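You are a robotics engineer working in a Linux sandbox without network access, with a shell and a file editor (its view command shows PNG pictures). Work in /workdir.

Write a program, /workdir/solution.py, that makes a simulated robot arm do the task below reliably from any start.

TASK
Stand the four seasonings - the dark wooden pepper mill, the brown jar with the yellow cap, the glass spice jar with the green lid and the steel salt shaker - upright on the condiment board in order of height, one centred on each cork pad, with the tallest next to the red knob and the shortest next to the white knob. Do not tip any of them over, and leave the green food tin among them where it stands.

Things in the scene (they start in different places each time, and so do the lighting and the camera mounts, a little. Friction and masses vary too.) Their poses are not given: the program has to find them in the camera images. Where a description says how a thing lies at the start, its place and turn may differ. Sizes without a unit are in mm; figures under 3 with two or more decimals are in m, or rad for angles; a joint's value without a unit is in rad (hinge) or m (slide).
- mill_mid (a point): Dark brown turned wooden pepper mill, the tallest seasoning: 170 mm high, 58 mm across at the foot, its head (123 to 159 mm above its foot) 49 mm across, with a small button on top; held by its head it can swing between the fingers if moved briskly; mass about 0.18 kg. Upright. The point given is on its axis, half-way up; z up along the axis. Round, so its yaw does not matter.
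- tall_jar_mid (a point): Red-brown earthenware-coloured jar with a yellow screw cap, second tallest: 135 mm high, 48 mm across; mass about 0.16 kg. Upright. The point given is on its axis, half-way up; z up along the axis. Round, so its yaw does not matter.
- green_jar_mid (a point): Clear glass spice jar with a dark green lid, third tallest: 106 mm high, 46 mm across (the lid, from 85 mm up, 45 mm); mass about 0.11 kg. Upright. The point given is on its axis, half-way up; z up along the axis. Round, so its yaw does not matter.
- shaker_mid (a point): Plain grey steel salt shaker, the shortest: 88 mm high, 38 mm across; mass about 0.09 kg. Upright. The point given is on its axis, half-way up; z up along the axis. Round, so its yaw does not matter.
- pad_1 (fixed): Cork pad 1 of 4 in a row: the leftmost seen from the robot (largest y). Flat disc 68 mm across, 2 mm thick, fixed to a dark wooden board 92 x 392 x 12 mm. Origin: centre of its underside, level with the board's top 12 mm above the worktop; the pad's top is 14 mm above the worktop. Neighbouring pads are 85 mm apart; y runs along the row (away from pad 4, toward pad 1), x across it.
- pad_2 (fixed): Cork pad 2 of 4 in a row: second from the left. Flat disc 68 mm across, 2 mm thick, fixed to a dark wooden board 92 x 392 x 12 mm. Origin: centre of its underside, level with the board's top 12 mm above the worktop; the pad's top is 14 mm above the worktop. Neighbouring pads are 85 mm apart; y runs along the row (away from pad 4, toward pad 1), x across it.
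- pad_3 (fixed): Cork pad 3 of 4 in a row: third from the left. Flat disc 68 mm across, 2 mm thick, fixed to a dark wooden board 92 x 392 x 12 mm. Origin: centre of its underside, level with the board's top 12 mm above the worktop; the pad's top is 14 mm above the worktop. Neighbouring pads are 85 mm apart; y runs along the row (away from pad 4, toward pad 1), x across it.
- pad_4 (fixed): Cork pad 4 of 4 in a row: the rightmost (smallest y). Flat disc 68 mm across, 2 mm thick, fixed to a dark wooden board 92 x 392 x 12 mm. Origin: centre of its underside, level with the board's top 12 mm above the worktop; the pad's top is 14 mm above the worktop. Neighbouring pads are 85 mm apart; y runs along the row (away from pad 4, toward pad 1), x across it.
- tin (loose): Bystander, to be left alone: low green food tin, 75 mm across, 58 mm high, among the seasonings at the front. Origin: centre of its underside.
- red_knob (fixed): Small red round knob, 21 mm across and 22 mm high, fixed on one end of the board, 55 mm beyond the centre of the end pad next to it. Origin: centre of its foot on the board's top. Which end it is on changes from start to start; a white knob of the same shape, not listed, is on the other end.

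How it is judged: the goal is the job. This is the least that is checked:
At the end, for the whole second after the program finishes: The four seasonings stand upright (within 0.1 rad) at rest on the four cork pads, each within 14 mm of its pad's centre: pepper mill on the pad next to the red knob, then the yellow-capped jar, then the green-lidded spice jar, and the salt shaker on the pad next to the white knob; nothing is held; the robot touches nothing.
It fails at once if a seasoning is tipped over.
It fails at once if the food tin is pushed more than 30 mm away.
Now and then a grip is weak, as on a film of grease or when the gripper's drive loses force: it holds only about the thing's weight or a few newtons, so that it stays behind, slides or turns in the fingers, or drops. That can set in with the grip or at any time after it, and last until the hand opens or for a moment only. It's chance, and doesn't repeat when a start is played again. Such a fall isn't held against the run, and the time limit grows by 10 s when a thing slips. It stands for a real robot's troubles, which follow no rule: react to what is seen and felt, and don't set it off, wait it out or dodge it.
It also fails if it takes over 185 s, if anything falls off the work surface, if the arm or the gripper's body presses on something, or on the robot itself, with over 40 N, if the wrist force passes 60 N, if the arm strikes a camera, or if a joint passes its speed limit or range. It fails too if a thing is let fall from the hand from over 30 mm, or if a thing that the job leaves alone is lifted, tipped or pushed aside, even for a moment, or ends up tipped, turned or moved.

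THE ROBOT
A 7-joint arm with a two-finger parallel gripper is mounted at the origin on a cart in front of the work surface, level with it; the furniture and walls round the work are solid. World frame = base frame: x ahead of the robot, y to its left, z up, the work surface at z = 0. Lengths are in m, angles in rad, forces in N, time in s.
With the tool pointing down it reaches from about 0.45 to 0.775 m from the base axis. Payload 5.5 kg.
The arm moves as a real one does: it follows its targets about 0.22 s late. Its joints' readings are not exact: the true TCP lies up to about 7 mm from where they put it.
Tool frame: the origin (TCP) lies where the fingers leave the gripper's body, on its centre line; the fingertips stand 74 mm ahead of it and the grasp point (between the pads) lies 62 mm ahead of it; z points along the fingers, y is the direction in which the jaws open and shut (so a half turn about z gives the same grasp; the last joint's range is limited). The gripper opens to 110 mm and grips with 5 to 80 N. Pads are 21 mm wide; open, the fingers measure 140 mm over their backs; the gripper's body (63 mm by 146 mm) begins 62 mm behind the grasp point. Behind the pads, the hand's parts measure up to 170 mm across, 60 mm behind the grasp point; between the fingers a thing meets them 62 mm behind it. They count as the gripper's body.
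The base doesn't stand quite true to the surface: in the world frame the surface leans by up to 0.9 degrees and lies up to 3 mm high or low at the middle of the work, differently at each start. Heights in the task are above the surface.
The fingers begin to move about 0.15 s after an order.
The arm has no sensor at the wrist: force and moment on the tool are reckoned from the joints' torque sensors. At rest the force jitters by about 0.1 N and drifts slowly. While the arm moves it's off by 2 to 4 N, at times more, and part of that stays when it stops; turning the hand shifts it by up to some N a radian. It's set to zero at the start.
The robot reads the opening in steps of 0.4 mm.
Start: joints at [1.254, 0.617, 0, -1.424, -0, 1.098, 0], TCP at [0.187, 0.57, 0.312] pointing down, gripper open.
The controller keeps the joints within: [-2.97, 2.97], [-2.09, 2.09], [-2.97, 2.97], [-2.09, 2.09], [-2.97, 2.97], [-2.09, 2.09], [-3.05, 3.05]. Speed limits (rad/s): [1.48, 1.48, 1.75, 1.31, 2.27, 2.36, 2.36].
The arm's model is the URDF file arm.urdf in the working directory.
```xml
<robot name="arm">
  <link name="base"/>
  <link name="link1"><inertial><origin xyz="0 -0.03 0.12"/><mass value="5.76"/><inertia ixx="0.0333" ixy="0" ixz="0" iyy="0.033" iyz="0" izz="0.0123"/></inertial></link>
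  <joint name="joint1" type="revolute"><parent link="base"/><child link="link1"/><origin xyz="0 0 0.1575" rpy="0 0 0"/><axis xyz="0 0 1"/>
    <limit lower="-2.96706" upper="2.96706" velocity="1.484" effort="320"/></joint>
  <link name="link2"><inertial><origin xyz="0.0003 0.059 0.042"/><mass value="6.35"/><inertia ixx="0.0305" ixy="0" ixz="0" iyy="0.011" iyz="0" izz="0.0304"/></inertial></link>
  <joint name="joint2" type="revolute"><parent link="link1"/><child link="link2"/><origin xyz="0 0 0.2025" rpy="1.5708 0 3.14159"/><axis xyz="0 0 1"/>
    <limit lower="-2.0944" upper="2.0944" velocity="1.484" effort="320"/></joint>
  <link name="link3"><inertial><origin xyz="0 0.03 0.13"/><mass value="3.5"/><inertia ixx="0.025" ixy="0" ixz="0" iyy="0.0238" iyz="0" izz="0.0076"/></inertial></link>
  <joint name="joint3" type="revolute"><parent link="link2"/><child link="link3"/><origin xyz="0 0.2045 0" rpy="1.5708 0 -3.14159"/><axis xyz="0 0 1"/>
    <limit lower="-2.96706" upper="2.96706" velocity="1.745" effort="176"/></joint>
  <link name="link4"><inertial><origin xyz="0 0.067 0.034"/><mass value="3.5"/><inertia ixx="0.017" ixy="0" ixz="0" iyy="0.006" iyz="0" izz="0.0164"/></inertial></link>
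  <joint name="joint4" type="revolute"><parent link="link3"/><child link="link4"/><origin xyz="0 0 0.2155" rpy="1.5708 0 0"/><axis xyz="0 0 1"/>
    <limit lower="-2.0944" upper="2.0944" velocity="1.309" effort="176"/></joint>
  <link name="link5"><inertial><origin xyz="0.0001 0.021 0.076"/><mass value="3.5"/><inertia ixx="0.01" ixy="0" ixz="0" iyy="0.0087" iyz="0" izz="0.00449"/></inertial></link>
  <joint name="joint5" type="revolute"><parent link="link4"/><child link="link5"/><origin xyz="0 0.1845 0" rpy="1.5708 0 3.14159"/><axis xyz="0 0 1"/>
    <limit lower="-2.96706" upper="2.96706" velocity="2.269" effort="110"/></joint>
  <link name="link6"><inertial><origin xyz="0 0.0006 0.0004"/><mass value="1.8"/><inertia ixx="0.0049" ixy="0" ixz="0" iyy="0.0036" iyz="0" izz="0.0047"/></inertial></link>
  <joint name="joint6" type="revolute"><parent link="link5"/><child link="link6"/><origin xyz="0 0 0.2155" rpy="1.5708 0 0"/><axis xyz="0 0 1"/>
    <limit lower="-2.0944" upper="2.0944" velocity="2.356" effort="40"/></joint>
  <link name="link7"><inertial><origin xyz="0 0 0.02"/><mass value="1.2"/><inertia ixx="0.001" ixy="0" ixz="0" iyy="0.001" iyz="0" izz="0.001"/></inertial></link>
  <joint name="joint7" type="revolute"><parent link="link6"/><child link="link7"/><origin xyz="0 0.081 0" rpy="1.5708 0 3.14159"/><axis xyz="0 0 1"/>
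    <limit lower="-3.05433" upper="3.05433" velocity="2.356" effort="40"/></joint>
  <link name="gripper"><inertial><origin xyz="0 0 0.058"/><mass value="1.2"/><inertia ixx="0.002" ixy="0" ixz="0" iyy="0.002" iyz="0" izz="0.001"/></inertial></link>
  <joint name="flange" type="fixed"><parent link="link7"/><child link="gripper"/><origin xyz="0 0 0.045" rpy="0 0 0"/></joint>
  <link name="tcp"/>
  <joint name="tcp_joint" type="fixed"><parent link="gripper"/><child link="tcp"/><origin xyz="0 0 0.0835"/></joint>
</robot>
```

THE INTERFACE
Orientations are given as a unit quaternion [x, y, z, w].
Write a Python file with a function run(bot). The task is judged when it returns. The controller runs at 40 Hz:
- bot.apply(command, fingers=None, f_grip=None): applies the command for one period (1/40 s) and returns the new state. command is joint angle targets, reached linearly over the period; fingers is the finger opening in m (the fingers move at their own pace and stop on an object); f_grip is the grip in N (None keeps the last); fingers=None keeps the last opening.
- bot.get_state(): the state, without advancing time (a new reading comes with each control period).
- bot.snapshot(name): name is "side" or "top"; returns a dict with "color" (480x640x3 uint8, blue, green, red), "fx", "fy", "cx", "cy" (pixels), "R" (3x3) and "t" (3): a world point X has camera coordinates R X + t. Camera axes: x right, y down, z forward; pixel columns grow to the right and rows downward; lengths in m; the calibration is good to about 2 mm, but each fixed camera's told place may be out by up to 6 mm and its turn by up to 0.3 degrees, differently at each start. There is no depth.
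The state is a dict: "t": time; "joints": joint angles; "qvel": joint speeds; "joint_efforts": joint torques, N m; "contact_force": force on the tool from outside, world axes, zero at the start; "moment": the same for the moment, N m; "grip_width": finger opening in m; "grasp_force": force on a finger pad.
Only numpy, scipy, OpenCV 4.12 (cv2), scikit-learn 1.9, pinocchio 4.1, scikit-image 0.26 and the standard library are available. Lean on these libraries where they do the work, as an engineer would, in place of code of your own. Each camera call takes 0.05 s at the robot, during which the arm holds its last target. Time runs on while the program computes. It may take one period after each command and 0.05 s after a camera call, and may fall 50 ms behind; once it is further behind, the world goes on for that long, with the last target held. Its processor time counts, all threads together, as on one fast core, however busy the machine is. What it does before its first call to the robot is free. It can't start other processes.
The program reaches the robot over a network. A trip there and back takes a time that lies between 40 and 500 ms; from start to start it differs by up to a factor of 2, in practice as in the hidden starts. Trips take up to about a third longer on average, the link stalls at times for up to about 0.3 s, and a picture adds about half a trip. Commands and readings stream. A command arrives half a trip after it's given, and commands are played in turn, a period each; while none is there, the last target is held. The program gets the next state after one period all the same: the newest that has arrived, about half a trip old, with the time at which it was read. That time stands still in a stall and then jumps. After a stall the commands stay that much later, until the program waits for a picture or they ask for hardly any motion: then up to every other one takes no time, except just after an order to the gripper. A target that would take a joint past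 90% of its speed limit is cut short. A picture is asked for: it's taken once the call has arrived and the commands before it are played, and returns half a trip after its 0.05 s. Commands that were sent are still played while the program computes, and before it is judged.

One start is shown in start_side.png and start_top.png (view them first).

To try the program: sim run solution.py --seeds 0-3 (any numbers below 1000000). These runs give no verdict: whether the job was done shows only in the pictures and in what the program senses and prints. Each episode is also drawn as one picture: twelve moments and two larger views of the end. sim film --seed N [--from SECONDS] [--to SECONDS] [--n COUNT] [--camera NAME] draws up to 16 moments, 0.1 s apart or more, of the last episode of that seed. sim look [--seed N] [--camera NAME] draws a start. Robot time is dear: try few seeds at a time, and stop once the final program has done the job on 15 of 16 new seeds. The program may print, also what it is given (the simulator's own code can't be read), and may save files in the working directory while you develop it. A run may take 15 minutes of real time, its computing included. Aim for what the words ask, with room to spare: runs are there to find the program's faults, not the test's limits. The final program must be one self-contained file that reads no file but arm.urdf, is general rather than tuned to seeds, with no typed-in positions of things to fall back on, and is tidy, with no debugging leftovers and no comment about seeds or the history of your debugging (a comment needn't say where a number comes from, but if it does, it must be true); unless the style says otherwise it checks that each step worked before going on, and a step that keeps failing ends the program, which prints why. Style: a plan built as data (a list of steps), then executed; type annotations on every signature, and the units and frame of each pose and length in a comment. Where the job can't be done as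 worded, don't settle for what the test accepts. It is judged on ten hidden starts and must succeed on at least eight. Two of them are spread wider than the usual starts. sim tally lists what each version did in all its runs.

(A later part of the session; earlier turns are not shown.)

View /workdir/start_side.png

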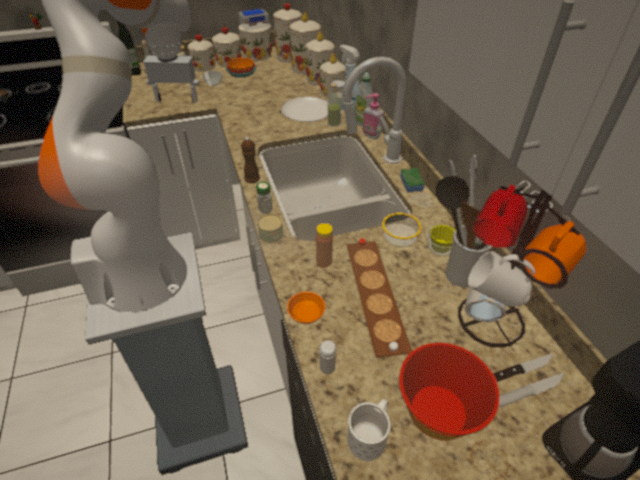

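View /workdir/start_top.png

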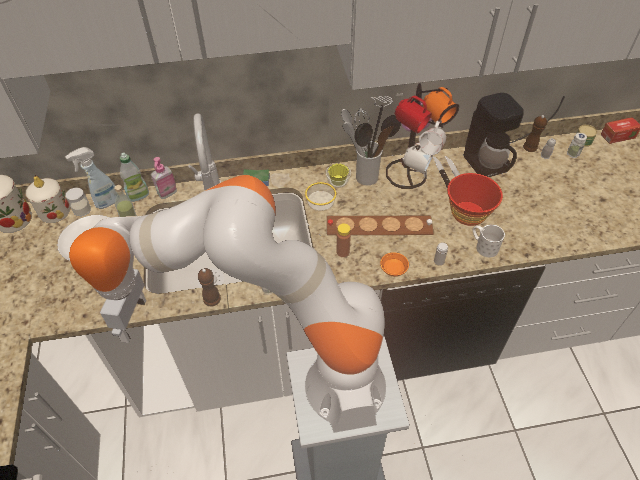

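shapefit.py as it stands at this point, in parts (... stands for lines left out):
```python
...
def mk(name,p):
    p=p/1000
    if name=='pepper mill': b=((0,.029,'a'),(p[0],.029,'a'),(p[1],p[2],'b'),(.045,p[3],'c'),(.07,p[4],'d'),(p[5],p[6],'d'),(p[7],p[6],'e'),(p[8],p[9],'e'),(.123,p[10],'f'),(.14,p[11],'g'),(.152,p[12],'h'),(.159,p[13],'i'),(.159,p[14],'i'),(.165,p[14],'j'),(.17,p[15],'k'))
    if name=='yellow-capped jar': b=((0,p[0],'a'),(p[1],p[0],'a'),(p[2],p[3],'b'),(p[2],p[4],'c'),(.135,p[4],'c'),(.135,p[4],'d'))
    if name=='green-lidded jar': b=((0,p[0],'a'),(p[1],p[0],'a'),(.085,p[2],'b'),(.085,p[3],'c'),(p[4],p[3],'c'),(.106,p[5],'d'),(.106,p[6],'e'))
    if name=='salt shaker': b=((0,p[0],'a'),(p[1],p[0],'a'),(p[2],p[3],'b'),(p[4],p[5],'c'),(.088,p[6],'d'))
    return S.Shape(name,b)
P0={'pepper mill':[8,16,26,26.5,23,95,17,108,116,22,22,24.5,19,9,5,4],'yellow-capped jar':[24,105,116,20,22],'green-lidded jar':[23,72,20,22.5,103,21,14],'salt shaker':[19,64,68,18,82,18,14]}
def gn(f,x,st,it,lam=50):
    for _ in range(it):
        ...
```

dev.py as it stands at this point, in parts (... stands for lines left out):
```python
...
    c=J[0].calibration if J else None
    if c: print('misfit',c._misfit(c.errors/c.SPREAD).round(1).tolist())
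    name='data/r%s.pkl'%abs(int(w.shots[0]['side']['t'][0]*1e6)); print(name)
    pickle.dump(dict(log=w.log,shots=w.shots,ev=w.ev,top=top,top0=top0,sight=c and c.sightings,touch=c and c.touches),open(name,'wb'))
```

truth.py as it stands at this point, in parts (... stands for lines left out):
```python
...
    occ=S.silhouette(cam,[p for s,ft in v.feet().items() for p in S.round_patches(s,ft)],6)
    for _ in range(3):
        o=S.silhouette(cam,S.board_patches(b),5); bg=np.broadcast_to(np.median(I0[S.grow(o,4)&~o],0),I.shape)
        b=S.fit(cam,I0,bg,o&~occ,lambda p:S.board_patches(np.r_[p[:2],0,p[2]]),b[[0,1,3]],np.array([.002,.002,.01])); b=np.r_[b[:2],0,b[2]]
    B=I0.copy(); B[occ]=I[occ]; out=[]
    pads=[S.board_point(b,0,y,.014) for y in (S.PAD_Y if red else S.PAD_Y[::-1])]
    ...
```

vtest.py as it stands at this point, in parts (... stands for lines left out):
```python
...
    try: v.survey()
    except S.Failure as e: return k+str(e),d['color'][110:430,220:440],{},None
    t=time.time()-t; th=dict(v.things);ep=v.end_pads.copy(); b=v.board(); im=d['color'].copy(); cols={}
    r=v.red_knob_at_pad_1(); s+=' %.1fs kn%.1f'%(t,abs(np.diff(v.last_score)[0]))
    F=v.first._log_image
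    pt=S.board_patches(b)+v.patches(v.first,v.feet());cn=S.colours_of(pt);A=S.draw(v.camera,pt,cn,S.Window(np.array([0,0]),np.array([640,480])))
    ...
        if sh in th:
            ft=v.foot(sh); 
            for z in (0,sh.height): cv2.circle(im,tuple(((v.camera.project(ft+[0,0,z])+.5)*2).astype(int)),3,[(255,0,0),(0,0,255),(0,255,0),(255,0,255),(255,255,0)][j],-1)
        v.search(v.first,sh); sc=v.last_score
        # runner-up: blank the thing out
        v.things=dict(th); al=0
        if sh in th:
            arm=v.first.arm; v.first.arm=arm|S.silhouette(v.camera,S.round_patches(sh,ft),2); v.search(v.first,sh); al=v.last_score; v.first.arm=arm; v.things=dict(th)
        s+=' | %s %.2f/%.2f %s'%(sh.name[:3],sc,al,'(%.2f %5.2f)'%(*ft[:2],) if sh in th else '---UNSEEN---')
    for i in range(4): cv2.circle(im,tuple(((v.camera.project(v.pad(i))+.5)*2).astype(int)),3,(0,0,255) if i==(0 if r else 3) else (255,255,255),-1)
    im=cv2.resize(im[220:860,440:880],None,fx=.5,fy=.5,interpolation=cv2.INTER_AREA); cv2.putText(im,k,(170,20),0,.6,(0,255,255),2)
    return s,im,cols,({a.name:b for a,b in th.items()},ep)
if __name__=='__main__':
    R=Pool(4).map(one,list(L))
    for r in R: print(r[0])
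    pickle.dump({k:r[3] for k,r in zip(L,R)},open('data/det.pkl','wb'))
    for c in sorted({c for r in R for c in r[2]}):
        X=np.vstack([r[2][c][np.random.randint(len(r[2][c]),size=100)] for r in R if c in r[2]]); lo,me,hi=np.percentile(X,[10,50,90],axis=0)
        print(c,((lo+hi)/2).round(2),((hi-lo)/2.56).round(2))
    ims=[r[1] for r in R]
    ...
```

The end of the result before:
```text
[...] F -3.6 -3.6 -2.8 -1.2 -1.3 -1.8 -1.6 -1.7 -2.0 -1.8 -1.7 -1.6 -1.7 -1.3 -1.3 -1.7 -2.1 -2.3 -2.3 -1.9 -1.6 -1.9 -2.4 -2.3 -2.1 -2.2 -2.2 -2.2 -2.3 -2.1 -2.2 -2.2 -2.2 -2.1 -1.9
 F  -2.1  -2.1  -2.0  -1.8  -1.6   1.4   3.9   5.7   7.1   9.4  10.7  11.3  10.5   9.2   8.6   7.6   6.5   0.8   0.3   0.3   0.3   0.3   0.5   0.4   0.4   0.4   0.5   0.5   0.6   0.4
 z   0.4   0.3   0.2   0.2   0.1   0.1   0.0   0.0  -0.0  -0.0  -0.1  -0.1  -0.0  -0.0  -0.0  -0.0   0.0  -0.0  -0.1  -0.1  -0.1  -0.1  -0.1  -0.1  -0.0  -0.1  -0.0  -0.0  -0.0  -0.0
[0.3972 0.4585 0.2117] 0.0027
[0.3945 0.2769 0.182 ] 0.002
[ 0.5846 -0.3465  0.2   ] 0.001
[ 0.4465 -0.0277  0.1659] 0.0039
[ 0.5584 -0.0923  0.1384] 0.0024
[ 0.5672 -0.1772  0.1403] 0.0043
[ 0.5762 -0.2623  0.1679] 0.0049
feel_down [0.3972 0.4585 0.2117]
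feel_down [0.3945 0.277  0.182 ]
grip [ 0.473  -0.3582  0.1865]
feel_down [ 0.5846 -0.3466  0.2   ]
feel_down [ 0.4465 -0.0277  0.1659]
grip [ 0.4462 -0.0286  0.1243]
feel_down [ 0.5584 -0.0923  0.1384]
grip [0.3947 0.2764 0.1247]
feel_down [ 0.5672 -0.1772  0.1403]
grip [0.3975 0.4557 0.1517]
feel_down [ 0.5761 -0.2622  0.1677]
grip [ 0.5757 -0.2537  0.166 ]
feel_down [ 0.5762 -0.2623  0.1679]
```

```bash
cd /workdir; cat > bias.py <<'E'
import os; os.environ['OPENBLAS_NUM_THREADS']='1'
import sys,pickle,numpy as np,cv2,solution as S
from multiprocessing import Pool
def one(f):
    r=pickle.load(open(f,'rb'));sh=r['shots'];k=S.Kinematics();v=S.Vision(k,sh[0]['side'],sh[0]['s']);v.survey();c=v.calibration
    start=dict(v.things)
    c.sightings=r['sight'];c.touches=r['touch'];c.update()
    pads=range(4) if v.red_knob_at_pad_1() else range(3,-1,-1);pad=dict(zip(S.SEASONINGS,pads))
    for s in S.SEASONINGS: v.note(s,v.pad(pad[s]))
    p=v.develop(sh[-1]['side'],sh[-1]['s'])
    for s in S.SEASONINGS: v.measure(p,s)
    out=[];g=None
    for n,a,b in r['ev']:
        T=c.tcp(r['log'][b-1][2]['joints']) if b else None
        if n=='grip': g=T
        if n=='feel_down' and g is not None and T.translation[0]>.47:
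            s=min(S.SEASONINGS,key=lambda s:np.linalg.norm((v.foot(s)-T.translation)[:2]));e=(v.foot(s)-T.translation)[:2]*1e3
            out.append((s.name[:3],round(g.translation[1],2),e.round(1).tolist(),round((c.height(T.translation)-.014-c.height(g.translation))*1e3,1),f[6:12]));g=None
    return out
R=sum(Pool(4).map(one,sys.argv[1:]),[])
for r in sorted(R,key=lambda r:(r[0],r[1])): print(*r)
E
python bias.py data/r4*.pkl
```

```text
gre -0.23 [-0.1, -0.2] -0.3 478715
gre -0.12 [-1.1, 0.8] -0.3 497068
gre -0.07 [-0.2, 1.8] 0.6 469635
gre -0.05 [-0.6, 1.4] -0.0 472130
gre 0.27 [-0.1, 1.4] -0.2 472963
gre 0.28 [-1.9, 2.9] 0.0 487898
gre 0.28 [-2.1, 3.8] 0.6 489081
gre 0.3 [-1.4, 2.3] -0.1 495568
gre 0.35 [-0.8, 1.9] -0.6 478894
gre 0.39 [-0.5, 2.2] -0.7 480450
gre 0.39 [0.0, 2.9] -12.0 485775
pep -0.48 [-1.4, -2.1] -0.4 495568
pep -0.39 [-0.1, -0.9] -0.3 472130
pep -0.36 [-0.6, -1.6] 0.6 469635
pep -0.36 [-0.8, -3.1] -0.4 489081
pep -0.28 [-0.0, 0.5] 0.1 472963
pep -0.09 [-2.1, -1.8] 0.1 485775
pep -0.08 [-0.6, -1.3] 0.4 487898
pep -0.07 [-1.7, -3.5] 0.5 478894
pep 0.22 [0.4, 2.3] -0.5 480450
pep 0.25 [0.0, 2.5] 0.2 497068
pep 0.41 [-1.0, 1.5] 0.2 478715
sal -0.45 [-0.6, -0.9] 0.3 478894
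sal -0.42 [0.2, -2.9] 0.1 480450
sal -0.4 [-1.2, -0.0] 21.4 485775
sal -0.05 [-1.2, -0.1] -0.1 495568
sal -0.03 [-0.4, -0.4] -0.1 489081
sal 0.15 [-0.1, 2.0] -0.1 472963
sal 0.17 [0.0, 0.6] -0.1 497068
sal 0.18 [0.2, 3.6] 0.5 478715
sal 0.21 [-0.2, 3.8] 0.1 487898
sal 0.34 [-0.1, 2.5] 0.4 472130
sal 0.36 [0.8, 3.1] 0.4 469635
yel -0.46 [-1.1, -1.4] -0.4 497068
yel -0.36 [-3.8, 0.4] -8.5 487898
yel -0.25 [-0.9, -0.8] -12.2 489081
yel -0.12 [1.0, 4.2] 0.1 472963
yel -0.11 [-0.8, 0.9] -0.4 478715
yel -0.05 [0.8, 3.0] -0.3 480450
yel 0.17 [-1.8, 3.5] 0.0 478894
yel 0.17 [-0.7, 4.8] 0.0 495568
yel 0.23 [-0.3, 4.4] 0.4 472130
yel 0.29 [-1.1, 3.9] 0.4 469635
yel 0.29 [-1.2, 3.3] -0.4 485775
yel 0.46 [-0.7, -0.9] 0.6 489081
```

```bash
cd /workdir; cat > tri.py <<'E'
import sys,pickle,numpy as np,cv2,solution as S,pinocchio as pin
from scipy.optimize import least_squares
np.set_printoptions(precision=1,suppress=True)
for f in sys.argv[1:]:
    r=pickle.load(open(f,'rb'));sh=r['shots'];k=S.Kinematics();v=S.Vision(k,sh[0]['side'],sh[0]['s']);v.survey();c=v.calibration
    c.sightings=r['sight'];c.touches=r['touch'];c.update(); feet=v.feet()
    t=S.Vision(k,sh[0]['top'],sh[0]['s']); t.calibration._adopt(np.r_[np.zeros(6),c.errors[6:]]); tc=t.camera
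    arms=[t.covered(t.develop(o['top'],o['s'])) for o in sh]
    for i,o in enumerate(sh):
        if o['s']['grasp_force']>5 or i==0: continue
        T=c.tcp(o['s']['joints'])
        if T.translation[1]<.12 or T.translation[0]<.3: continue
        s=min(feet,key=lambda s:np.linalg.norm((feet[s]-T.translation)[:2]))
        p=t.develop(o['top'],o['s']); w=p.width
        hp=lambda x:S.scene_patches(tc.eye,{},pin.SE3(T.rotation,T.translation+x@tc.turn[:2]),w)
        op=lambda x:S.round_patches(s,feet[s]+x@tc.turn[:2])
        reg=S.silhouette(tc,hp(np.zeros(2)),7); oreg=S.silhouette(tc,op(np.zeros(2)),5)
        j=max((j for j in range(len(sh)) if not (arms[j]&(reg|oreg)).any()),default=None)
        if j is None: continue
        B=np.float32(sh[j]['top']['color']); arm=~S.grow(~p.arm,3)
        oth=S.silhouette(tc,[q for a,b in feet.items() if a!=s for q in S.round_patches(a,b)],5)
        hs=S.fit(tc,p.image,B,reg&~p.arm&~oreg&~oth,hp,np.zeros(2),np.full(2,.0015))
        jj=[j for j in range(i+1) if not (arms[j]&oreg).any()] or [i]
        os_=S.fit(tc,np.float32(sh[jj[-1]]['top']['color']),B,S.silhouette(tc,op(hs),4)&~oth,op,hs,np.full(2,.0015))
        # slide the object along the side camera's ray until the top view agrees
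        ray=feet[s]+[0,0,s.height/2]-v.camera.eye; ray/=-ray[2]
        A=tc.turn[:2]@ray; d=os_-hs; lam=A@d/(A@A)
        print(f[6:12],s.name[:3],feet[s][1].round(2),'hand',hs*1e3,'obj-hand',d*1e3,'true-est xyz',lam*ray*1e3,'resid',(d-lam*A)*1e3, 'bg',j,len(sh))
E
python tri.py data/r478894.pkl data/r497068.pkl
```

```text
478894 gre 0.35 hand [-3.3  0.2] obj-hand [-2.3  1.1] true-est xyz [ 0.4  2.3 -1.5] resid [0.  0.1] bg 19 21
478894 yel 0.17 hand [-3.3 -0.9] obj-hand [-5.6  2.4] true-est xyz [ 1.   5.4 -4.1] resid [-0.2 -0.4] bg 19 21
478894 yel 0.17 hand [-3.5 -0.7] obj-hand [-5.4  2.2] true-est xyz [ 0.9  5.2 -3.9] resid [-0.2 -0.5] bg 19 21
478894 gre 0.35 hand [-3.5 -0. ] obj-hand [-2.1  1.3] true-est xyz [ 0.4  2.2 -1.5] resid [0.1 0.3] bg 19 21
497068 sal 0.17 hand [ 4.1 -2.6] obj-hand [-2.7  1.4] true-est xyz [ 0.4  2.6 -2.2] resid [-0. -0.] bg 19 21
497068 sal 0.17 hand [ 3.7 -2.5] obj-hand [-2.3  1.3] true-est xyz [ 0.4  2.3 -1.9] resid [0. 0.] bg 19 21
497068 pep 0.25 hand [ 3.  -2.6] obj-hand [-3.   1.4] true-est xyz [ 0.4  3.  -2.2] resid [-0.1 -0.1] bg 19 21
```

```bash
cd /workdir; sed -i "s/(p\[2\],p\[4\],'c'),(.135,p\[4\],'c'),(.135,p\[4\],'d'))/(p[2],p[4],'c'),(p[6],p[4],'c'),(p[6],p[4],'d'))/; s/b=((0,p\[0\],'a'),(p\[1\],p\[0\],'a'),(p\[2\],p\[3\],'b'),(p\[2\],p\[4\]/b=((0,p[5],'a'),(.004,p[0],'a'),(p[1],p[0],'a'),(p[7],p[3],'b'),(p[2],p[3],'e'),(p[2],p[4]/; s/\[24,105,116,20,22\]/[23,104,119,19,21.5,21,135,110]/; s/list(P0))/['yellow-capped jar'])/; s/range(14)/range(30)/" shapefit.py; python shapefit.py
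```

View /workdir/pics/a.png

```text
yellow-capped jar 29 [ 22.9 101.6 118.7  21.1  21.6  21.1 131.9 111.4] [0.60537435 1.97798558] [0.16769519 0.71551323]
```

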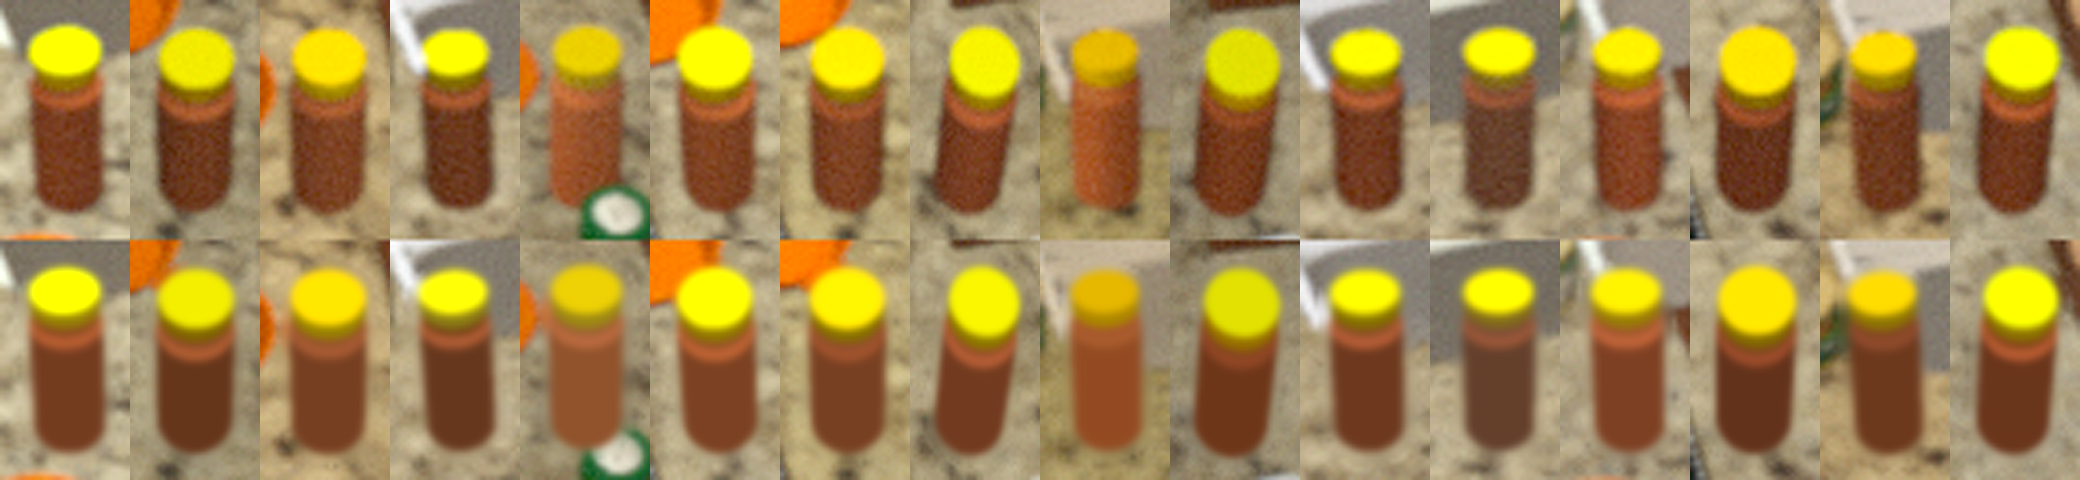

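```bash
cd /workdir; python - <<'E'
s=open('solution.py').read()
def rep(a,b):
    global s
    assert s.count(a)==1,(s.count(a),a); s=s.replace(a,b)
def between(a,b,new):
    global s
    i=s.index(a);j=s.index(b,i); s=s[:i]+new+s[j:]
rep('''    name: str
    bands: tuple[tuple[float, float, str], ...]  # foot to top: z, radius, colour up to there
''','''    name: str
    height: float
    bands: tuple[tuple[float, float, str], ...]  # its look, foot to top: z, radius, colour below z
''')
between("    @property\n    def height(self)","    @property\n    def radius","")
for n,h in (("pepper mill",.170),("yellow-capped jar",.135),("green-lidded jar",.106),("salt shaker",.088),("food tin",.058)): rep('Shape("%s", ('%n,'Shape("%s", %.3f, ('%(n,h))
rep('KNOB = Shape("knob", (','KNOB = Shape("knob", 0.022, (\n    ')
between('    (0.0, 0.0225, "clay")','    0.087, 0.048)','''    (0.0, 0.021, "clay"), (0.004, 0.023, "clay"), (0.102, 0.023, "clay"),
    (0.111, 0.021, "clay lit"), (0.119, 0.021, "clay neck"), (0.119, 0.0215, "yellow"),
    (0.132, 0.0215, "yellow"), (0.132, 0.0215, "yellow lit")),
''')
between("# The hand, in the tool frame","WRIST_TO_GRASP",'''# The hand's look: opposite corners of boxes in the tool frame (m). A finger's y is counted from
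# the face of its pad.
HAND_BODY = ((-0.0235, -0.0711, -0.0693), (0.0235, 0.0711, -0.002))
FINGER = ((-0.0104, 0.0026, 0.012), (0.0104, 0.0133, 0.072))
FINGER_PAD = ((-0.0104, 0.0, 0.048), (0.0104, 0.0026, 0.072))
FINGER_SLIDE = ((-0.0107, 0.0, 0.002), (0.0107, 0.0282, 0.012))
FINGERTIP, GRASP_POINT = 0.074, 0.062  # m ahead of the TCP
''')
rep("0.48, 0.72 ","0.48, 0.62 ")
rep("PLACE_TOLERANCE = 0.008","PLACE_TOLERANCE = 0.007")
rep("MAX_TRIES = 4","MAX_TRIES = 6")
# differential touches
rep('''        self.touches: list[tuple[Array, float]] = []    # joint readings (rad), TCP's height (m)
''','''        self.touches: list[tuple[Array, float]] = []    # joint readings (rad), TCP's height (m)
        # Joint readings (rad) when a thing was gripped and when it was put down, and how much
        # higher (m) the ground is at the second place.
        self.transfers: list[tuple[Array, Array, float]] = []
''')
between("        for readings, height in self.touches:","        return np.concatenate(misfit)",'''        for readings, height in self.touches:
            misfit.append([(self.height(self.tcp(readings).translation) - height) / 0.0007])
        for *ends, rise in self.transfers:
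            gripped, put_down = (self.height(self.tcp(readings).translation) for readings in ends)
            misfit.append([(put_down - gripped - rise) / 0.0007])
''')
rep('''            self.calibration.touches.append((touch, PAD_TOP + self.hang + GRASP_POINT))''','''            self.calibration.transfers.append((self.gripped_at, touch, PAD_TOP - self.origin_level))''')
rep('''        if touch is not None and self.hang == shape.grip_z:''','''        if touch is not None and unshifted:''')
rep('''        touch = self._put_down(shape)
        self._rise()''','''        unshifted = self.arm.force == GRIP_FORCE and self.hang == shape.grip_z
        touch = self._put_down(shape)
        self._rise()''')
rep('''        self.hang = 0.0  # m from the grasp point down to the foot of the thing held
''','''        # About the thing held:
        self.hang = 0.0                    # m from the grasp point down to its foot
        self.origin = np.zeros(3)          # where its foot stood (m, world)
        self.gripped_at = self.arm.target  # joint readings (rad)
''')
rep("PAD_TOP - self.origin_level))","rise))")
rep('''            self.calibration.transfers.append''','''            rise = PAD_TOP - self.vision.level(self.origin)
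            self.calibration.transfers.append''')
rep('''        self.hang = shape.grip_z
        self.arm.grip(shape.grip_width)
''','''        self.arm.grip(shape.grip_width)
        self.hang, self.origin = shape.grip_z, self.vision.foot(shape)
        self.gripped_at = np.array(self.arm.state["joints"])
''')
# slide by scanning
rep('''        model: Callable[[Array], list[Patch]], start: Array, steps: Array) -> Array:''','''        model: Callable[[Array], list[Patch]], starts: Array, steps: Array) -> Array:''')
rep('''    Only usable pixels count, and the model's colours are fitted too. steps holds the change of
    each parameter that moves the drawing by about half a pixel.''','''    Only usable pixels count, and the model's colours are fitted too. The best row of starts is
    refined. steps holds each parameter's change that moves the drawing by about half a pixel.''')
rep("colours_of(model(start))","colours_of(model(starts[0]))")
rep("    parameters = start.astype(float)\n","    parameters = min(starts, key=lambda start: np.sum(misfit(start) ** 2)).astype(float)\n")
rep('''region, model,
                    np.zeros(2), np.full(2, 0.0015))''','''region, model,
                    np.zeros((1, 2)), np.full(2, 0.0015))''')
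between("    def _fit_thing","        others = self.feet",'''    def _fit_thing(self, picture: Picture, shape: Shape, foot: Array, axes: Array,
                   starts: Array) -> Array:
        """The foot (m, world) that fits best, of those reached from foot along two world axes.

        starts holds the shifts (m) along the axes to begin with.
        """
''')
rep("        region = silhouette(self.camera, round_patches(shape, foot), 4) & ~picture.arm\n","""        tried = [patch for shift in starts for patch in round_patches(shape, foot + shift @ axes)]
        region = silhouette(self.camera, tried, 4) & ~picture.arm
""")
rep("np.zeros(2), np.full(2, 0.0015)) @ axes","starts, np.full(2, 0.0015)) @ axes")
rep("foot, np.eye(3)[:2])","foot, np.eye(3)[:2], np.zeros((1, 2)))")
rep("board_patches, pose, np.array","board_patches, pose[None], np.array")
between("        score, near = self._match_near(picture, shape, foot, self._usable(picture, shape, foot), 10)","    def find_board",'''        across = np.cross(foot - self.camera.eye, [0, 0, 1])
        axes = np.array([across / np.linalg.norm(across), [0, 0, -1]])
        drops = np.arange(0, shape.height - shape.grip_z + 0.015, 0.004)
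        return float(foot[2] - self._fit_thing(picture, shape, foot, axes, np.c_[0 * drops, drops])[2])

''')
for l in ("        self.last_score = best_score\n","        self.last_score = score\n","        self.last_score = redness\n"): rep(l,"")
rep("        if best_score < SEEN_SCORE:","        self.scores[shape] = best_score\n        if best_score < SEEN_SCORE:")
rep('''        return self.held_width is not None and self.state["grip_width"] > self.held_width - 0.015
''','''        """Whether the fingers are still on the thing gripped, if only on a narrower part of it."""
        if self.held_width is None:
            return False
        width = self.state["grip_width"]
        return width > self.held_width - 0.004 or (width > 0.006 and self.state["grasp_force"] > 0.5)
''')
# ground maps
between("    def firm_ground","# -------",'''    def ground(self, points: Array, firm: bool) -> Array:
        """How far (0 to 1) the lines of sight through points (m, world) end on worktop or board.

        The sink can have the worktop's colour; with firm set, it is told apart by its plainness.
        """
        smooth = cv2.GaussianBlur(self.memory, (0, 0), 1.2)
        alike = np.all(np.abs(log_colour(smooth) - self.references["up"]) < WORKTOP_SPREAD, axis=-1)
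        bare = np.float32(cv2.blur(np.float32(alike), (5, 5)) > 0.6)
        if firm:
            green = smooth[..., 1]
            speckle = np.abs(green - cv2.medianBlur(np.uint8(green), 11)) > WORKTOP_SPECKLE * green
            bare *= cv2.blur(np.float32(speckle & alike), (15, 11)) > 0.25
        bare[~self.remembered] = 0.5
        bare[silhouette(self.camera, board_patches(self.board()), 3)] = 1
        if TIN in self.things:
            bare[silhouette(self.camera, round_patches(TIN, self.foot(TIN)))] = 0
        pixels = self.camera.project(points).astype(np.float32)
        return cv2.remap(cv2.blur(bare, (13, 9)), pixels, None, cv2.INTER_LINEAR)


''')
rep("vision.firm_ground(paths[:, 1:, :3] * [1, 1, 0] + [0, 0, ground])","vision.ground(paths[:, 1:, :3] * [1, 1, 0] + [0, 0, ground], firm=True)")
rep("vision.firm_ground(rims)","vision.ground(rims, firm=True)")
between("def roomiest_pose","def carry_path",'''def roomiest_pose(point: Array, width: float, shape: Shape, vision: Vision) -> Array:
    """The pose at point (m, world) that gives the hand, open by width (m), room round a thing.

    Of the yaws that clear the other things known, those are preferred that lie across the board,
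    and that show the hand's ends against bare worktop, where there can be no crockery.
    """
    across = vision.board()[3]
    yaws = across + np.linspace(-np.pi / 2, np.pi / 2, 37)
    yaws = yaws[np.abs(np.arctan2(point[1], point[0]) - np.pi / 2 - yaws) < 2.9]  # joint 7's range
    poses = np.c_[np.tile(point, (len(yaws), 1)), yaws]
    room = np.full(len(yaws), 1.5 * MARGIN)
    for other, foot in vision.feet(but=shape).items():
        for part in hand_parts(width):
            if point[2] + part[2] < foot[2] + other.height + MARGIN / 2:
                room = np.minimum(room, gap(poses, part, other, foot))
    ends = np.array([[x, y, GRASP_POINT - MARGIN] for x in (-0.085, -0.065, 0.065, 0.085)
                     for y in (-0.02, 0.02)])
    seen_free = vision.ground(
        np.array([point + Rotation.from_euler("z", yaw).apply(ends) for yaw in yaws]), firm=False)
    best = np.argmax(room + 0.012 * seen_free.mean(1) - 0.004 * (yaws - across) ** 2)
    if room[best] < 0.004:
        raise Failure("there is no room for the hand")
    return poses[best]


''')
between("    def _pose_for","    def _travel","")
rep("        self._travel(self._pose_for(shape, self.vision.foot(shape), z, width))","        self._travel(roomiest_pose(self.vision.foot(shape) + [0, 0, z], width, shape, self.vision))")
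rep("        return self._pose_for(shape, self.vision.foot(shape), z, width)","        return roomiest_pose(self.vision.foot(shape) + [0, 0, z], width, shape, self.vision)")
rep('''        goal = self._pose_for(shape, self.vision.pad(self.pad_of[shape]), self.hang,
                              shape.grip_width + 2 * JAW_GAP)''','''        goal = roomiest_pose(self.vision.pad(self.pad_of[shape]) + [0, 0, self.hang],
                             shape.grip_width + 2 * JAW_GAP, shape, self.vision)''')
rep("    level = np.maximum(needed.max(1), ground + CARRY_HEIGHT + hang)","""    unseen = [other.height + MARGIN for other in SEASONINGS
              if other != shape and other not in vision.things]
    level = np.maximum(needed.max(1), ground + max([CARRY_HEIGHT] + unseen) + hang)""")
rep('''def resting_places(path: Array, shape: Shape, vision: Vision) -> Array:
    """For each pose (m, rad, world), whether the thing held could be put down below it."""''','''def resting_places(path: Array, shape: Shape, origin: Array, vision: Vision) -> Array:
    """Below which poses (m, rad, world) a thing taken from origin (m, world) can be put down."""''')
rep("    return good\n","    return good | (np.linalg.norm((ground - origin)[:, :2], axis=1) < 0.008)\n")
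rep("resting_places(path, shape, self.vision)","resting_places(path, shape, self.origin, self.vision)")
rep("[None], shape, self.vision)[0]","[None], shape, self.origin, self.vision)[0]")
open('solution.py','w').write(s)
d=open('dev.py').read()
d=d.replace("touch=c and c.touches","touch=c and c.touches,transfers=c and c.transfers"); open('dev.py','w').write(d)
for n in ('truth.py','tri.py'):
    t=open(n).read().replace("b[[0,1,3]],np","b[None,[0,1,3]],np").replace("np.zeros(2),np.full","np.zeros((1,2)),np.full").replace("op,hs,","op,hs[None],").replace("c.update()","c.transfers=r.get('transfers',[]);c.update()"); open(n,'w').write(t)
t=open('bias.py').read().replace("c.update()","c.transfers=r.get('transfers',[]);c.update()"); open('bias.py','w').write(t)
t=open('vtest.py').read().replace("kn%.1f'%(t,abs(np.diff(v.last_score)[0]))","'%t").replace("v.last_score","v.scores[sh]")
t=t.replace("    for i in range(4): cv2.circle","""    v.things=dict(th)
    for sh in sorted((a for a in th if a!=S.TIN),key=lambda a:v.foot(a)[1]):
        try:
            p=S.roomiest_pose(v.foot(sh)+[0,0,sh.grip_z],sh.grip_width+.034,sh,v); pd=v.pad(S.SEASONINGS.index(sh) if r else 3-S.SEASONINGS.index(sh))
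            g=S.roomiest_pose(pd+[0,0,sh.grip_z],sh.grip_width+.034,sh,v); path=S.carry_path(p,g,sh,sh.grip_z,v); q=q0.copy(); q[0]=np.arctan2(p[1],p[0]); q[6]=q[0]-np.pi/2-p[3]
            for z in np.r_[np.linspace(p+[0,0,.215-p[2],0],p,5),path,np.linspace(g,g+[0,0,.215-g[2],0],9)]: q=v.kinematics.solve(z,q)
            s+=' y%.1f/%.1f h%.0f'%(p[3],g[3]-b[3],(path[:,2].max()-sh.grip_z)*1e3)
            cv2.polylines(im,[(v.camera.project(path[:,:3]*[1,1,0])*2).astype(np.int32)],False,(255,128,0),2)
            e=np.array([np.cos(p[3]),np.sin(p[3]),0])*.085; cv2.polylines(im,[(v.camera.project(p[:3]+[0,0,.05]+[e,-e])*2).astype(np.int32)],False,(0,255,255),2)
            v.note(sh,pd)
        except S.Failure as e: s+=' FAIL %s %s'%(sh.name,e)
    for i in range(4): cv2.circle""")
open('vtest.py','w').write(t)
E
python vtest.py | sed 's/ ([-0-9. ]*)//g'
```

View /workdir/pics/a.png

```text
100 2.8s  | pep 0.89/0.56 | yel 0.95/0.11 | gre 0.93/0.34 | sal 0.87/0.27 | foo 0.82/0.13 y-0.2/0.3 h75 y0.4/0.0 h75 y-0.1/0.2 h78 y-0.1/0.0 h75
101 2.5s  | pep 0.87/0.64 | yel 0.94/0.12 | gre 0.92/0.30 | sal 0.91/0.34 | foo 0.87/0.13 y0.2/-0.2 h75 y-0.0/0.3 h75 y-0.4/0.0 h75 y0.6/-0.3 h75
102 2.8s  | pep 0.86/0.54 | yel 0.90/0.11 | gre 0.86/0.28 | sal 0.89/0.37 | foo 0.82/0.13 y0.0/0.0 h75 y0.0/0.1 h75 y-0.2/0.9 h75 FAIL yellow-capped jar the pose [ 0.382  0.318  0.215 -0.943] is out of reach
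103 2.8s  | pep 0.88/0.57 | yel 0.90/0.11 | gre 0.92/0.33 | sal 0.88/0.32 | foo 0.86/0.13 y0.0/-0.2 h75 y-0.2/0.0 h75 y0.5/0.0 h75 y-0.4/0.0 h75
104 2.8s  | pep 0.86/0.65 | yel 0.91/0.12 | gre 0.93/0.31 | sal 0.92/0.40 | foo 0.85/0.13 y-1.0/-0.1 h75 y-0.1/0.0 h75 y-0.6/-0.3 h75 FAIL salt shaker the pose [ 0.382  0.285  0.215 -1.082] is out of reach
105 2.7s  | pep 0.88/0.56 | yel 0.93/0.11 | gre 0.66/0.32 | sal 0.93/0.32 | foo 0.83/0.13 y-0.0/0.0 h75 y-0.7/0.1 h75 y-0.6/0.0 h75 FAIL green-lidded jar the pose [ 0.386  0.349  0.215 -0.834] is out of reach
106 2.9s  | pep 0.89/0.59 | yel 0.92/0.13 | gre 0.90/0.34 | sal 0.87/0.13 | foo 0.85/0.19 y0.0/-0.1 h75 y-0.7/0.1 h75 y0.0/0.0 h75 y0.7/0.0 h78
107 3.2s  | pep 0.91/0.59 | yel 0.95/0.12 | gre 0.93/0.34 | sal 0.91/0.30 | foo 0.87/0.13 y0.3/0.0 h75 y0.0/0.0 h75 y0.5/0.0 h75 y0.6/0.3 h75
108 2.8s  | pep 0.86/0.60 | yel 0.94/0.15 | gre 0.90/0.31 | sal 0.87/0.34 | foo 0.82/0.13 y-0.0/-0.2 h75 y-0.3/0.4 h75 y-0.0/0.1 h78 y0.9/0.0 h75
109 2.5s  | pep 0.88/0.61 | yel 0.92/0.12 | gre 0.87/0.41 | sal 0.92/0.30 | foo 0.80/0.14 y0.1/-0.2 h75 y0.1/0.9 h75 y-0.4/0.0 h75 y0.6/0.0 h75
110 2.8s  | pep 0.84/0.66 | yel 0.92/0.12 | gre 0.92/0.30 | sal 0.81/0.38 | foo 0.57/0.13 y0.1/-0.3 h75 y-0.3/0.0 h75 y-0.5/0.0 h75 FAIL yellow-capped jar the pose [ 0.387  0.276  0.215 -1.124] is out of reach
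111 3.0s  | pep 0.77/0.77 | yel 0.84/0.10 | gre 0.85/0.39 | sal 0.92/0.18 | foo 0.84/0.16 y-0.1/-0.6 h75 y-0.1/0.1 h75 y-0.5/0.0 h75 y-0.7/-0.3 h75
112 2.9s  | pep 0.83/0.66 | yel 0.90/0.11 | gre 0.53/0.50 | sal 0.61/0.29 | foo 0.81/0.18 y-0.1/0.5 h75 y-0.2/0.2 h75 y-0.1/0.6 h75 y-0.5/-0.3 h78
113 2.4s  | pep 0.88/0.62 | yel 0.92/0.12 | gre 0.92/0.36 | sal 0.81/0.35 | foo 0.82/0.13 y-0.7/0.1 h75 y-0.8/-0.2 h75 y-0.1/0.0 h75 y0.5/0.3 h75
114 2.9s  | pep 0.88/0.59 | yel 0.91/0.11 | gre 0.92/0.42 | sal 0.90/0.28 | foo 0.82/0.14 y0.1/0.5 h75 y0.1/0.0 h75 y-0.1/0.0 h75 y-0.1/0.0 h75
115 2.8s  | pep 0.89/0.54 | yel 0.93/0.11 | gre 0.89/0.33 | sal 0.91/0.30 | foo 0.90/0.13 y0.1/0.7 h75 y-0.4/0.0 h75 y0.1/-0.3 h75 y0.2/0.0 h75
116 2.9s  | pep 0.86/0.52 | yel 0.93/0.12 | gre 0.91/0.44 | sal 0.85/0.27 | foo 0.86/0.15 y-0.0/0.0 h75 y0.3/0.2 h75 y-0.0/0.0 h75 y-0.5/0.6 h75
117 2.9s  | pep 0.72/0.65 | yel 0.89/0.12 | gre 0.76/0.32 | sal 0.89/0.28 | foo 0.88/0.20 y-0.6/0.2 h78 y0.3/0.0 h75 y-0.5/0.0 h75 y0.8/0.3 h75
118 2.8s  | pep 0.87/0.56 | yel 0.90/0.11 | gre 0.94/0.30 | sal 0.91/0.26 | foo 0.82/0.13 y-0.7/0.2 h75 y0.1/0.0 h75 y-0.4/-0.1 h75 y0.4/0.0 h75
119 3.0s  | pep 0.87/0.62 | yel 0.92/0.12 | gre 0.92/0.34 | sal 0.38/0.00 ---UNSEEN--- | foo 0.88/0.13 y-0.7/0.3 h104 y0.3/0.2 h104 y-0.6/-0.1 h104
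120 2.9s  | pep 0.87/0.57 | yel 0.89/0.11 | gre 0.91/0.32 | sal 0.36/0.00 ---UNSEEN--- | foo 0.82/0.13 y0.3/-0.3 h104 y-0.8/0.0 h104 y0.6/0.0 h104
121 2.9s  | pep 0.90/0.57 | yel 0.92/0.12 | gre 0.90/0.31 | sal 0.25/0.00 ---UNSEEN--- | foo 0.82/0.13 y0.0/-0.6 h104 y-0.1/0.0 h104 y0.2/0.0 h104
122 2.9s  | pep 0.66/0.62 | yel 0.94/0.12 | gre 0.90/0.42 | sal 0.91/0.30 | foo 0.88/0.13 y-0.4/-0.9 h75 y0.2/-0.1 h75 y-0.4/-0.1 h75 y-0.5/-0.1 h75
123 3.1s  | pep 0.80/0.64 | yel 0.91/0.12 | gre 0.91/0.30 | sal 0.86/0.37 | foo 0.79/0.13 y0.0/-0.1 h75 y-1.0/-0.1 h75 y-0.7/-0.3 h75 y-0.2/0.6 h75
124 3.0s  | pep 0.89/0.55 | yel 0.94/0.09 | gre 0.89/0.33 | sal 0.87/0.28 | foo 0.85/0.13 y0.1/0.0 h75 y-0.1/-0.2 h75 y-0.2/0.0 h75 y0.6/0.0 h75
125 2.8s  | pep 0.88/0.56 | yel 0.93/0.11 | gre 0.89/0.34 | sal 0.84/0.27 | foo 0.86/0.13 y-0.1/0.0 h75 y0.0/0.4 h75 y-0.2/0.0 h75 y-0.2/-0.3 h75
126 2.8s  | pep 0.89/0.50 | yel 0.90/0.11 | gre 0.92/0.34 | sal 0.89/0.31 | foo 0.83/0.13 y0.0/0.0 h75 y-0.5/0.0 h75 y0.3/0.0 h75 y0.6/0.0 h78
127 2.8s  | pep 0.85/0.56 | yel 0.91/0.11 | gre 0.89/0.34 | sal 0.93/0.32 | foo 0.89/0.13 y0.0/0.0 h75 y0.5/0.0 h78 y0.5/0.0 h78 y0.2/-0.1 h75
128 2.7s  | pep 0.88/0.64 | yel 0.89/0.12 | gre 0.89/0.31 | sal 0.88/0.13 | foo 0.80/0.13 y-0.6/-0.2 h75 y-0.5/0.6 h75 y-0.8/-0.1 h75 FAIL green-lidded jar the pose [ 0.391  0.403  0.215 -1.16 ] is out of reach
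129 2.9s  | pep 0.91/0.57 | yel 0.84/0.12 | gre 0.91/0.30 | sal 0.93/0.34 | foo 0.89/0.14 y0.4/0.0 h75 y0.0/-0.3 h75 y0.0/0.0 h75 y0.4/0.0 h75
130 3.1s  | pep 0.79/0.69 | yel 0.91/0.12 | gre 0.82/0.36 | sal 0.93/0.36 | foo 0.90/0.00 y0.1/0.0 h75 y-0.1/0.5 h75 y-0.0/0.0 h75 FAIL yellow-capped jar the pose [ 0.388  0.296  0.215 -0.896] is out of reach
131 2.8s  | pep 0.88/0.67 | yel 0.93/0.12 | gre 0.90/0.34 | sal 0.84/0.31 | foo 0.81/0.13 y-0.1/0.0 h75 y-0.2/0.2 h75 y-0.4/-0.4 h75 y-0.5/0.1 h75
132 3.2s  | pep 0.87/0.62 | yel 0.94/0.11 | gre 0.92/0.29 | sal 0.93/0.27 | foo 0.88/0.16 y0.5/0.0 h75 y-0.0/0.7 h75 y0.2/-0.3 h75 y0.8/-0.1 h75
133 2.8s  | pep 0.75/0.64 | yel 0.86/0.10 | gre 0.77/0.40 | sal 0.95/0.34 | foo 0.77/0.14 y0.5/-0.3 h75 y-0.3/0.0 h75 y0.3/0.0 h75 y0.4/0.0 h75
134 3.0s  | pep 0.85/0.70 | yel 0.70/0.13 | gre 0.90/0.45 | sal 0.78/0.22 | foo 0.84/0.18 y-0.7/0.2 h75 y-0.7/0.0 h75 y-0.4/-0.7 h75 y0.5/0.0 h75
135 3.2s  | pep 0.80/0.53 | yel 0.85/0.14 | gre 0.90/0.30 | sal 0.43/0.00 ---UNSEEN--- | foo 0.49/0.15 y0.5/0.0 h104 y0.4/0.1 h104 y0.7/0.0 h104
136 3.0s  | pep 0.90/0.45 | yel 0.89/0.10 | gre 0.90/0.32 | sal 0.90/0.12 | foo 0.80/0.12 y0.4/0.1 h75 y-0.0/0.0 h75 y-0.2/0.6 h75 y0.3/-0.1 h75
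137 3.0s  | pep 0.84/0.53 | yel 0.83/0.08 | gre 0.87/0.29 | sal 0.91/0.26 | foo 0.87/0.12 y0.1/0.0 h75 y0.3/0.3 h75 y-0.3/0.6 h75 y0.2/-0.3 h75
138 3.0s  | pep 0.85/0.58 | yel 0.90/0.11 | gre 0.90/0.37 | sal 0.92/0.31 | foo 0.81/0.13 y0.4/1.0 h75 y0.5/-0.1 h75 y-0.1/-0.1 h75 y0.6/0.0 h75
139 2.9s  | pep 0.85/0.59 | yel 0.92/0.12 | gre 0.91/0.36 | sal 0.92/0.21 | foo 0.86/0.15 y-0.1/-0.3 h75 y-0.1/0.7 h75 y-0.4/-0.1 h75 y0.6/0.0 h75
140 2.8s  | pep 0.87/0.66 | yel 0.91/0.12 | gre 0.90/0.28 | sal 0.88/0.45 | foo 0.88/0.13 y-0.8/0.4 h75 y-1.0/-0.3 h75 y-0.6/-0.3 h75 y0.3/0.1 h75
141 2.9s  | pep 0.86/0.43 | yel 0.92/0.15 | gre 0.89/0.25 | sal 0.75/0.43 | foo 0.70/0.13 y-0.0/0.0 h75 y-0.1/0.0 h75 y-0.6/0.0 h75 y0.7/0.0 h75
142 3.2s  | pep 0.88/0.54 | yel 0.91/0.10 | gre 0.92/0.31 | sal 0.30/0.00 ---UNSEEN--- | foo 0.88/0.13 y-0.1/-0.6 h104 y0.0/-0.2 h104 y-0.5/0.0 h104
143 2.9s  | pep 0.89/0.57 | yel 0.93/0.11 | gre 0.89/0.31 | sal 0.92/0.19 | foo 0.82/0.13 y0.2/0.8 h75 y-0.5/-0.1 h75 y0.3/-0.2 h75 y0.6/0.0 h75
144 3.0s  | pep 0.82/0.61 | yel 0.92/0.11 | gre 0.93/0.31 | sal 0.92/0.30 | foo 0.81/0.13 y0.0/-0.1 h75 y-0.7/0.8 h75 y-0.7/-0.1 h75 y0.4/0.0 h75
145 3.0s  | pep 0.88/0.56 | yel 0.93/0.11 | gre 0.89/0.36 | sal 0.64/0.31 | foo 0.88/0.13 y-0.7/-0.2 h75 y-0.2/0.1 h75 y0.1/-0.8 h75 y-0.4/0.2 h75
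146 3.4s  | pep 0.87/0.63 | yel 0.90/0.12 | gre 0.88/0.31 | sal 0.77/0.44 | foo 0.82/0.13 y-0.7/0.0 h75 y-0.1/0.0 h75 y-0.2/0.2 h75 y0.3/0.0 h75
147 3.1s  | pep 0.92/0.60 | yel 0.89/0.12 | gre 0.93/0.46 | sal 0.93/0.30 | foo 0.88/0.16 y-0.4/0.0 h75 y-0.7/0.6 h75 y-0.4/-0.3 h75 y-0.7/-0.1 h75
0 3.0s  | pep 0.87/0.62 | yel 0.93/0.12 | gre 0.90/0.33 | sal 0.64/0.37 | foo 0.85/0.13 y0.2/-0.1 h75 y0.3/-0.1 h75 y-0.8/0.0 h75 FAIL salt shaker the pose [ 0.38   0.357  0.215 -1.04 ] is out of reach
1 3.0s  | pep 0.89/0.59 | yel 0.89/0.14 | gre 0.77/0.31 | sal 0.92/0.36 | foo 0.82/0.17 y0.0/0.8 h75 y-0.7/-0.2 h75 y0.4/0.0 h75 y0.6/-0.3 h75
2 2.8s  | pep 0.84/0.62 | yel 0.92/0.12 | gre 0.77/0.42 | sal 0.80/0.28 | foo 0.45/0.00 ---UNSEEN--- y-0.7/0.1 h75 y-0.7/0.4 h75 y-0.4/0.0 h75 FAIL green-lidded jar the pose [ 0.404  0.408  0.215 -1.039] is out of reach
3 2.9s  | pep 0.88/0.54 | yel 0.92/0.10 | gre 0.90/0.35 | sal 0.82/0.31 | foo 0.80/0.13 y0.3/0.2 h75 y-0.4/0.0 h75 y-0.3/0.0 h78 y-0.8/-0.1 h75
4 2.9s  | pep 0.92/0.54 | yel 0.89/0.10 | gre 0.78/0.37 | sal 0.78/0.32 | foo 0.90/0.13 y-0.1/0.0 h75 y0.0/0.6 h75 y0.0/0.0 h75 y-0.1/-0.3 h75
5 3.2s  | pep 0.89/0.56 | yel 0.91/0.12 | gre 0.90/0.33 | sal 0.28/0.00 ---UNSEEN--- | foo 0.88/0.13 y0.6/0.2 h104 y0.2/0.0 h104 y-0.0/-0.1 h104
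6 3.1s  | pep 0.88/0.59 | yel 0.92/0.11 | gre 0.91/0.35 | sal 0.88/0.32 | foo 0.84/0.14 y0.1/-0.2 h75 y0.4/0.2 h75 y0.4/0.0 h75 y0.2/0.0 h75
7 3.0s  | pep 0.92/0.55 | yel 0.93/0.10 | gre 0.88/0.29 | sal 0.92/0.31 | foo 0.87/0.13 y-0.1/0.1 h75 y-0.5/0.0 h75 y-0.5/0.0 h75 y0.6/0.0 h75
board [-0.17  0.28 -0.62] [0.07 0.08 0.15]
brass [-0.11 -0.    0.2 ] [0.02 0.01 0.04]
button [ 0.19 -0.06  0.09] [0.04 0.03 0.13]
clay [-0.43  0.5  -0.44] [0.12 0.09 0.12]
cork [-0.16  0.14  0.03] [0.03 0.02 0.06]
glass [-0.12  0.04  0.11] [0.05 0.03 0.13]
green [-0.54 -0.57 -0.34] [0.17 0.26 0.11]
label [ 0.12 -0.08  0.37] [0.01 0.02 0.05]
red [-0.24  1.62 -1.47] [0.21 0.54 0.44]
steel [-0.07  0.05  0.05] [0.02 0.01 0.06]
steel lit [ 0.24 -0.1   0.34] [0.02 0.01 0.04]
tin [-0.32 -0.12 -0.02] [0.18 0.15 0.2 ]
walnut [-0.45  0.37 -0.79] [0.2  0.13 0.27]
walnut lit [-0.32  0.33 -0.87] [0.19 0.08 0.16]
white [ 0.18 -0.07  0.24] [0.06 0.03 0.21]
yellow lit [-2.75 -0.01  0.4 ] [0.23 0.06 0.08]
```

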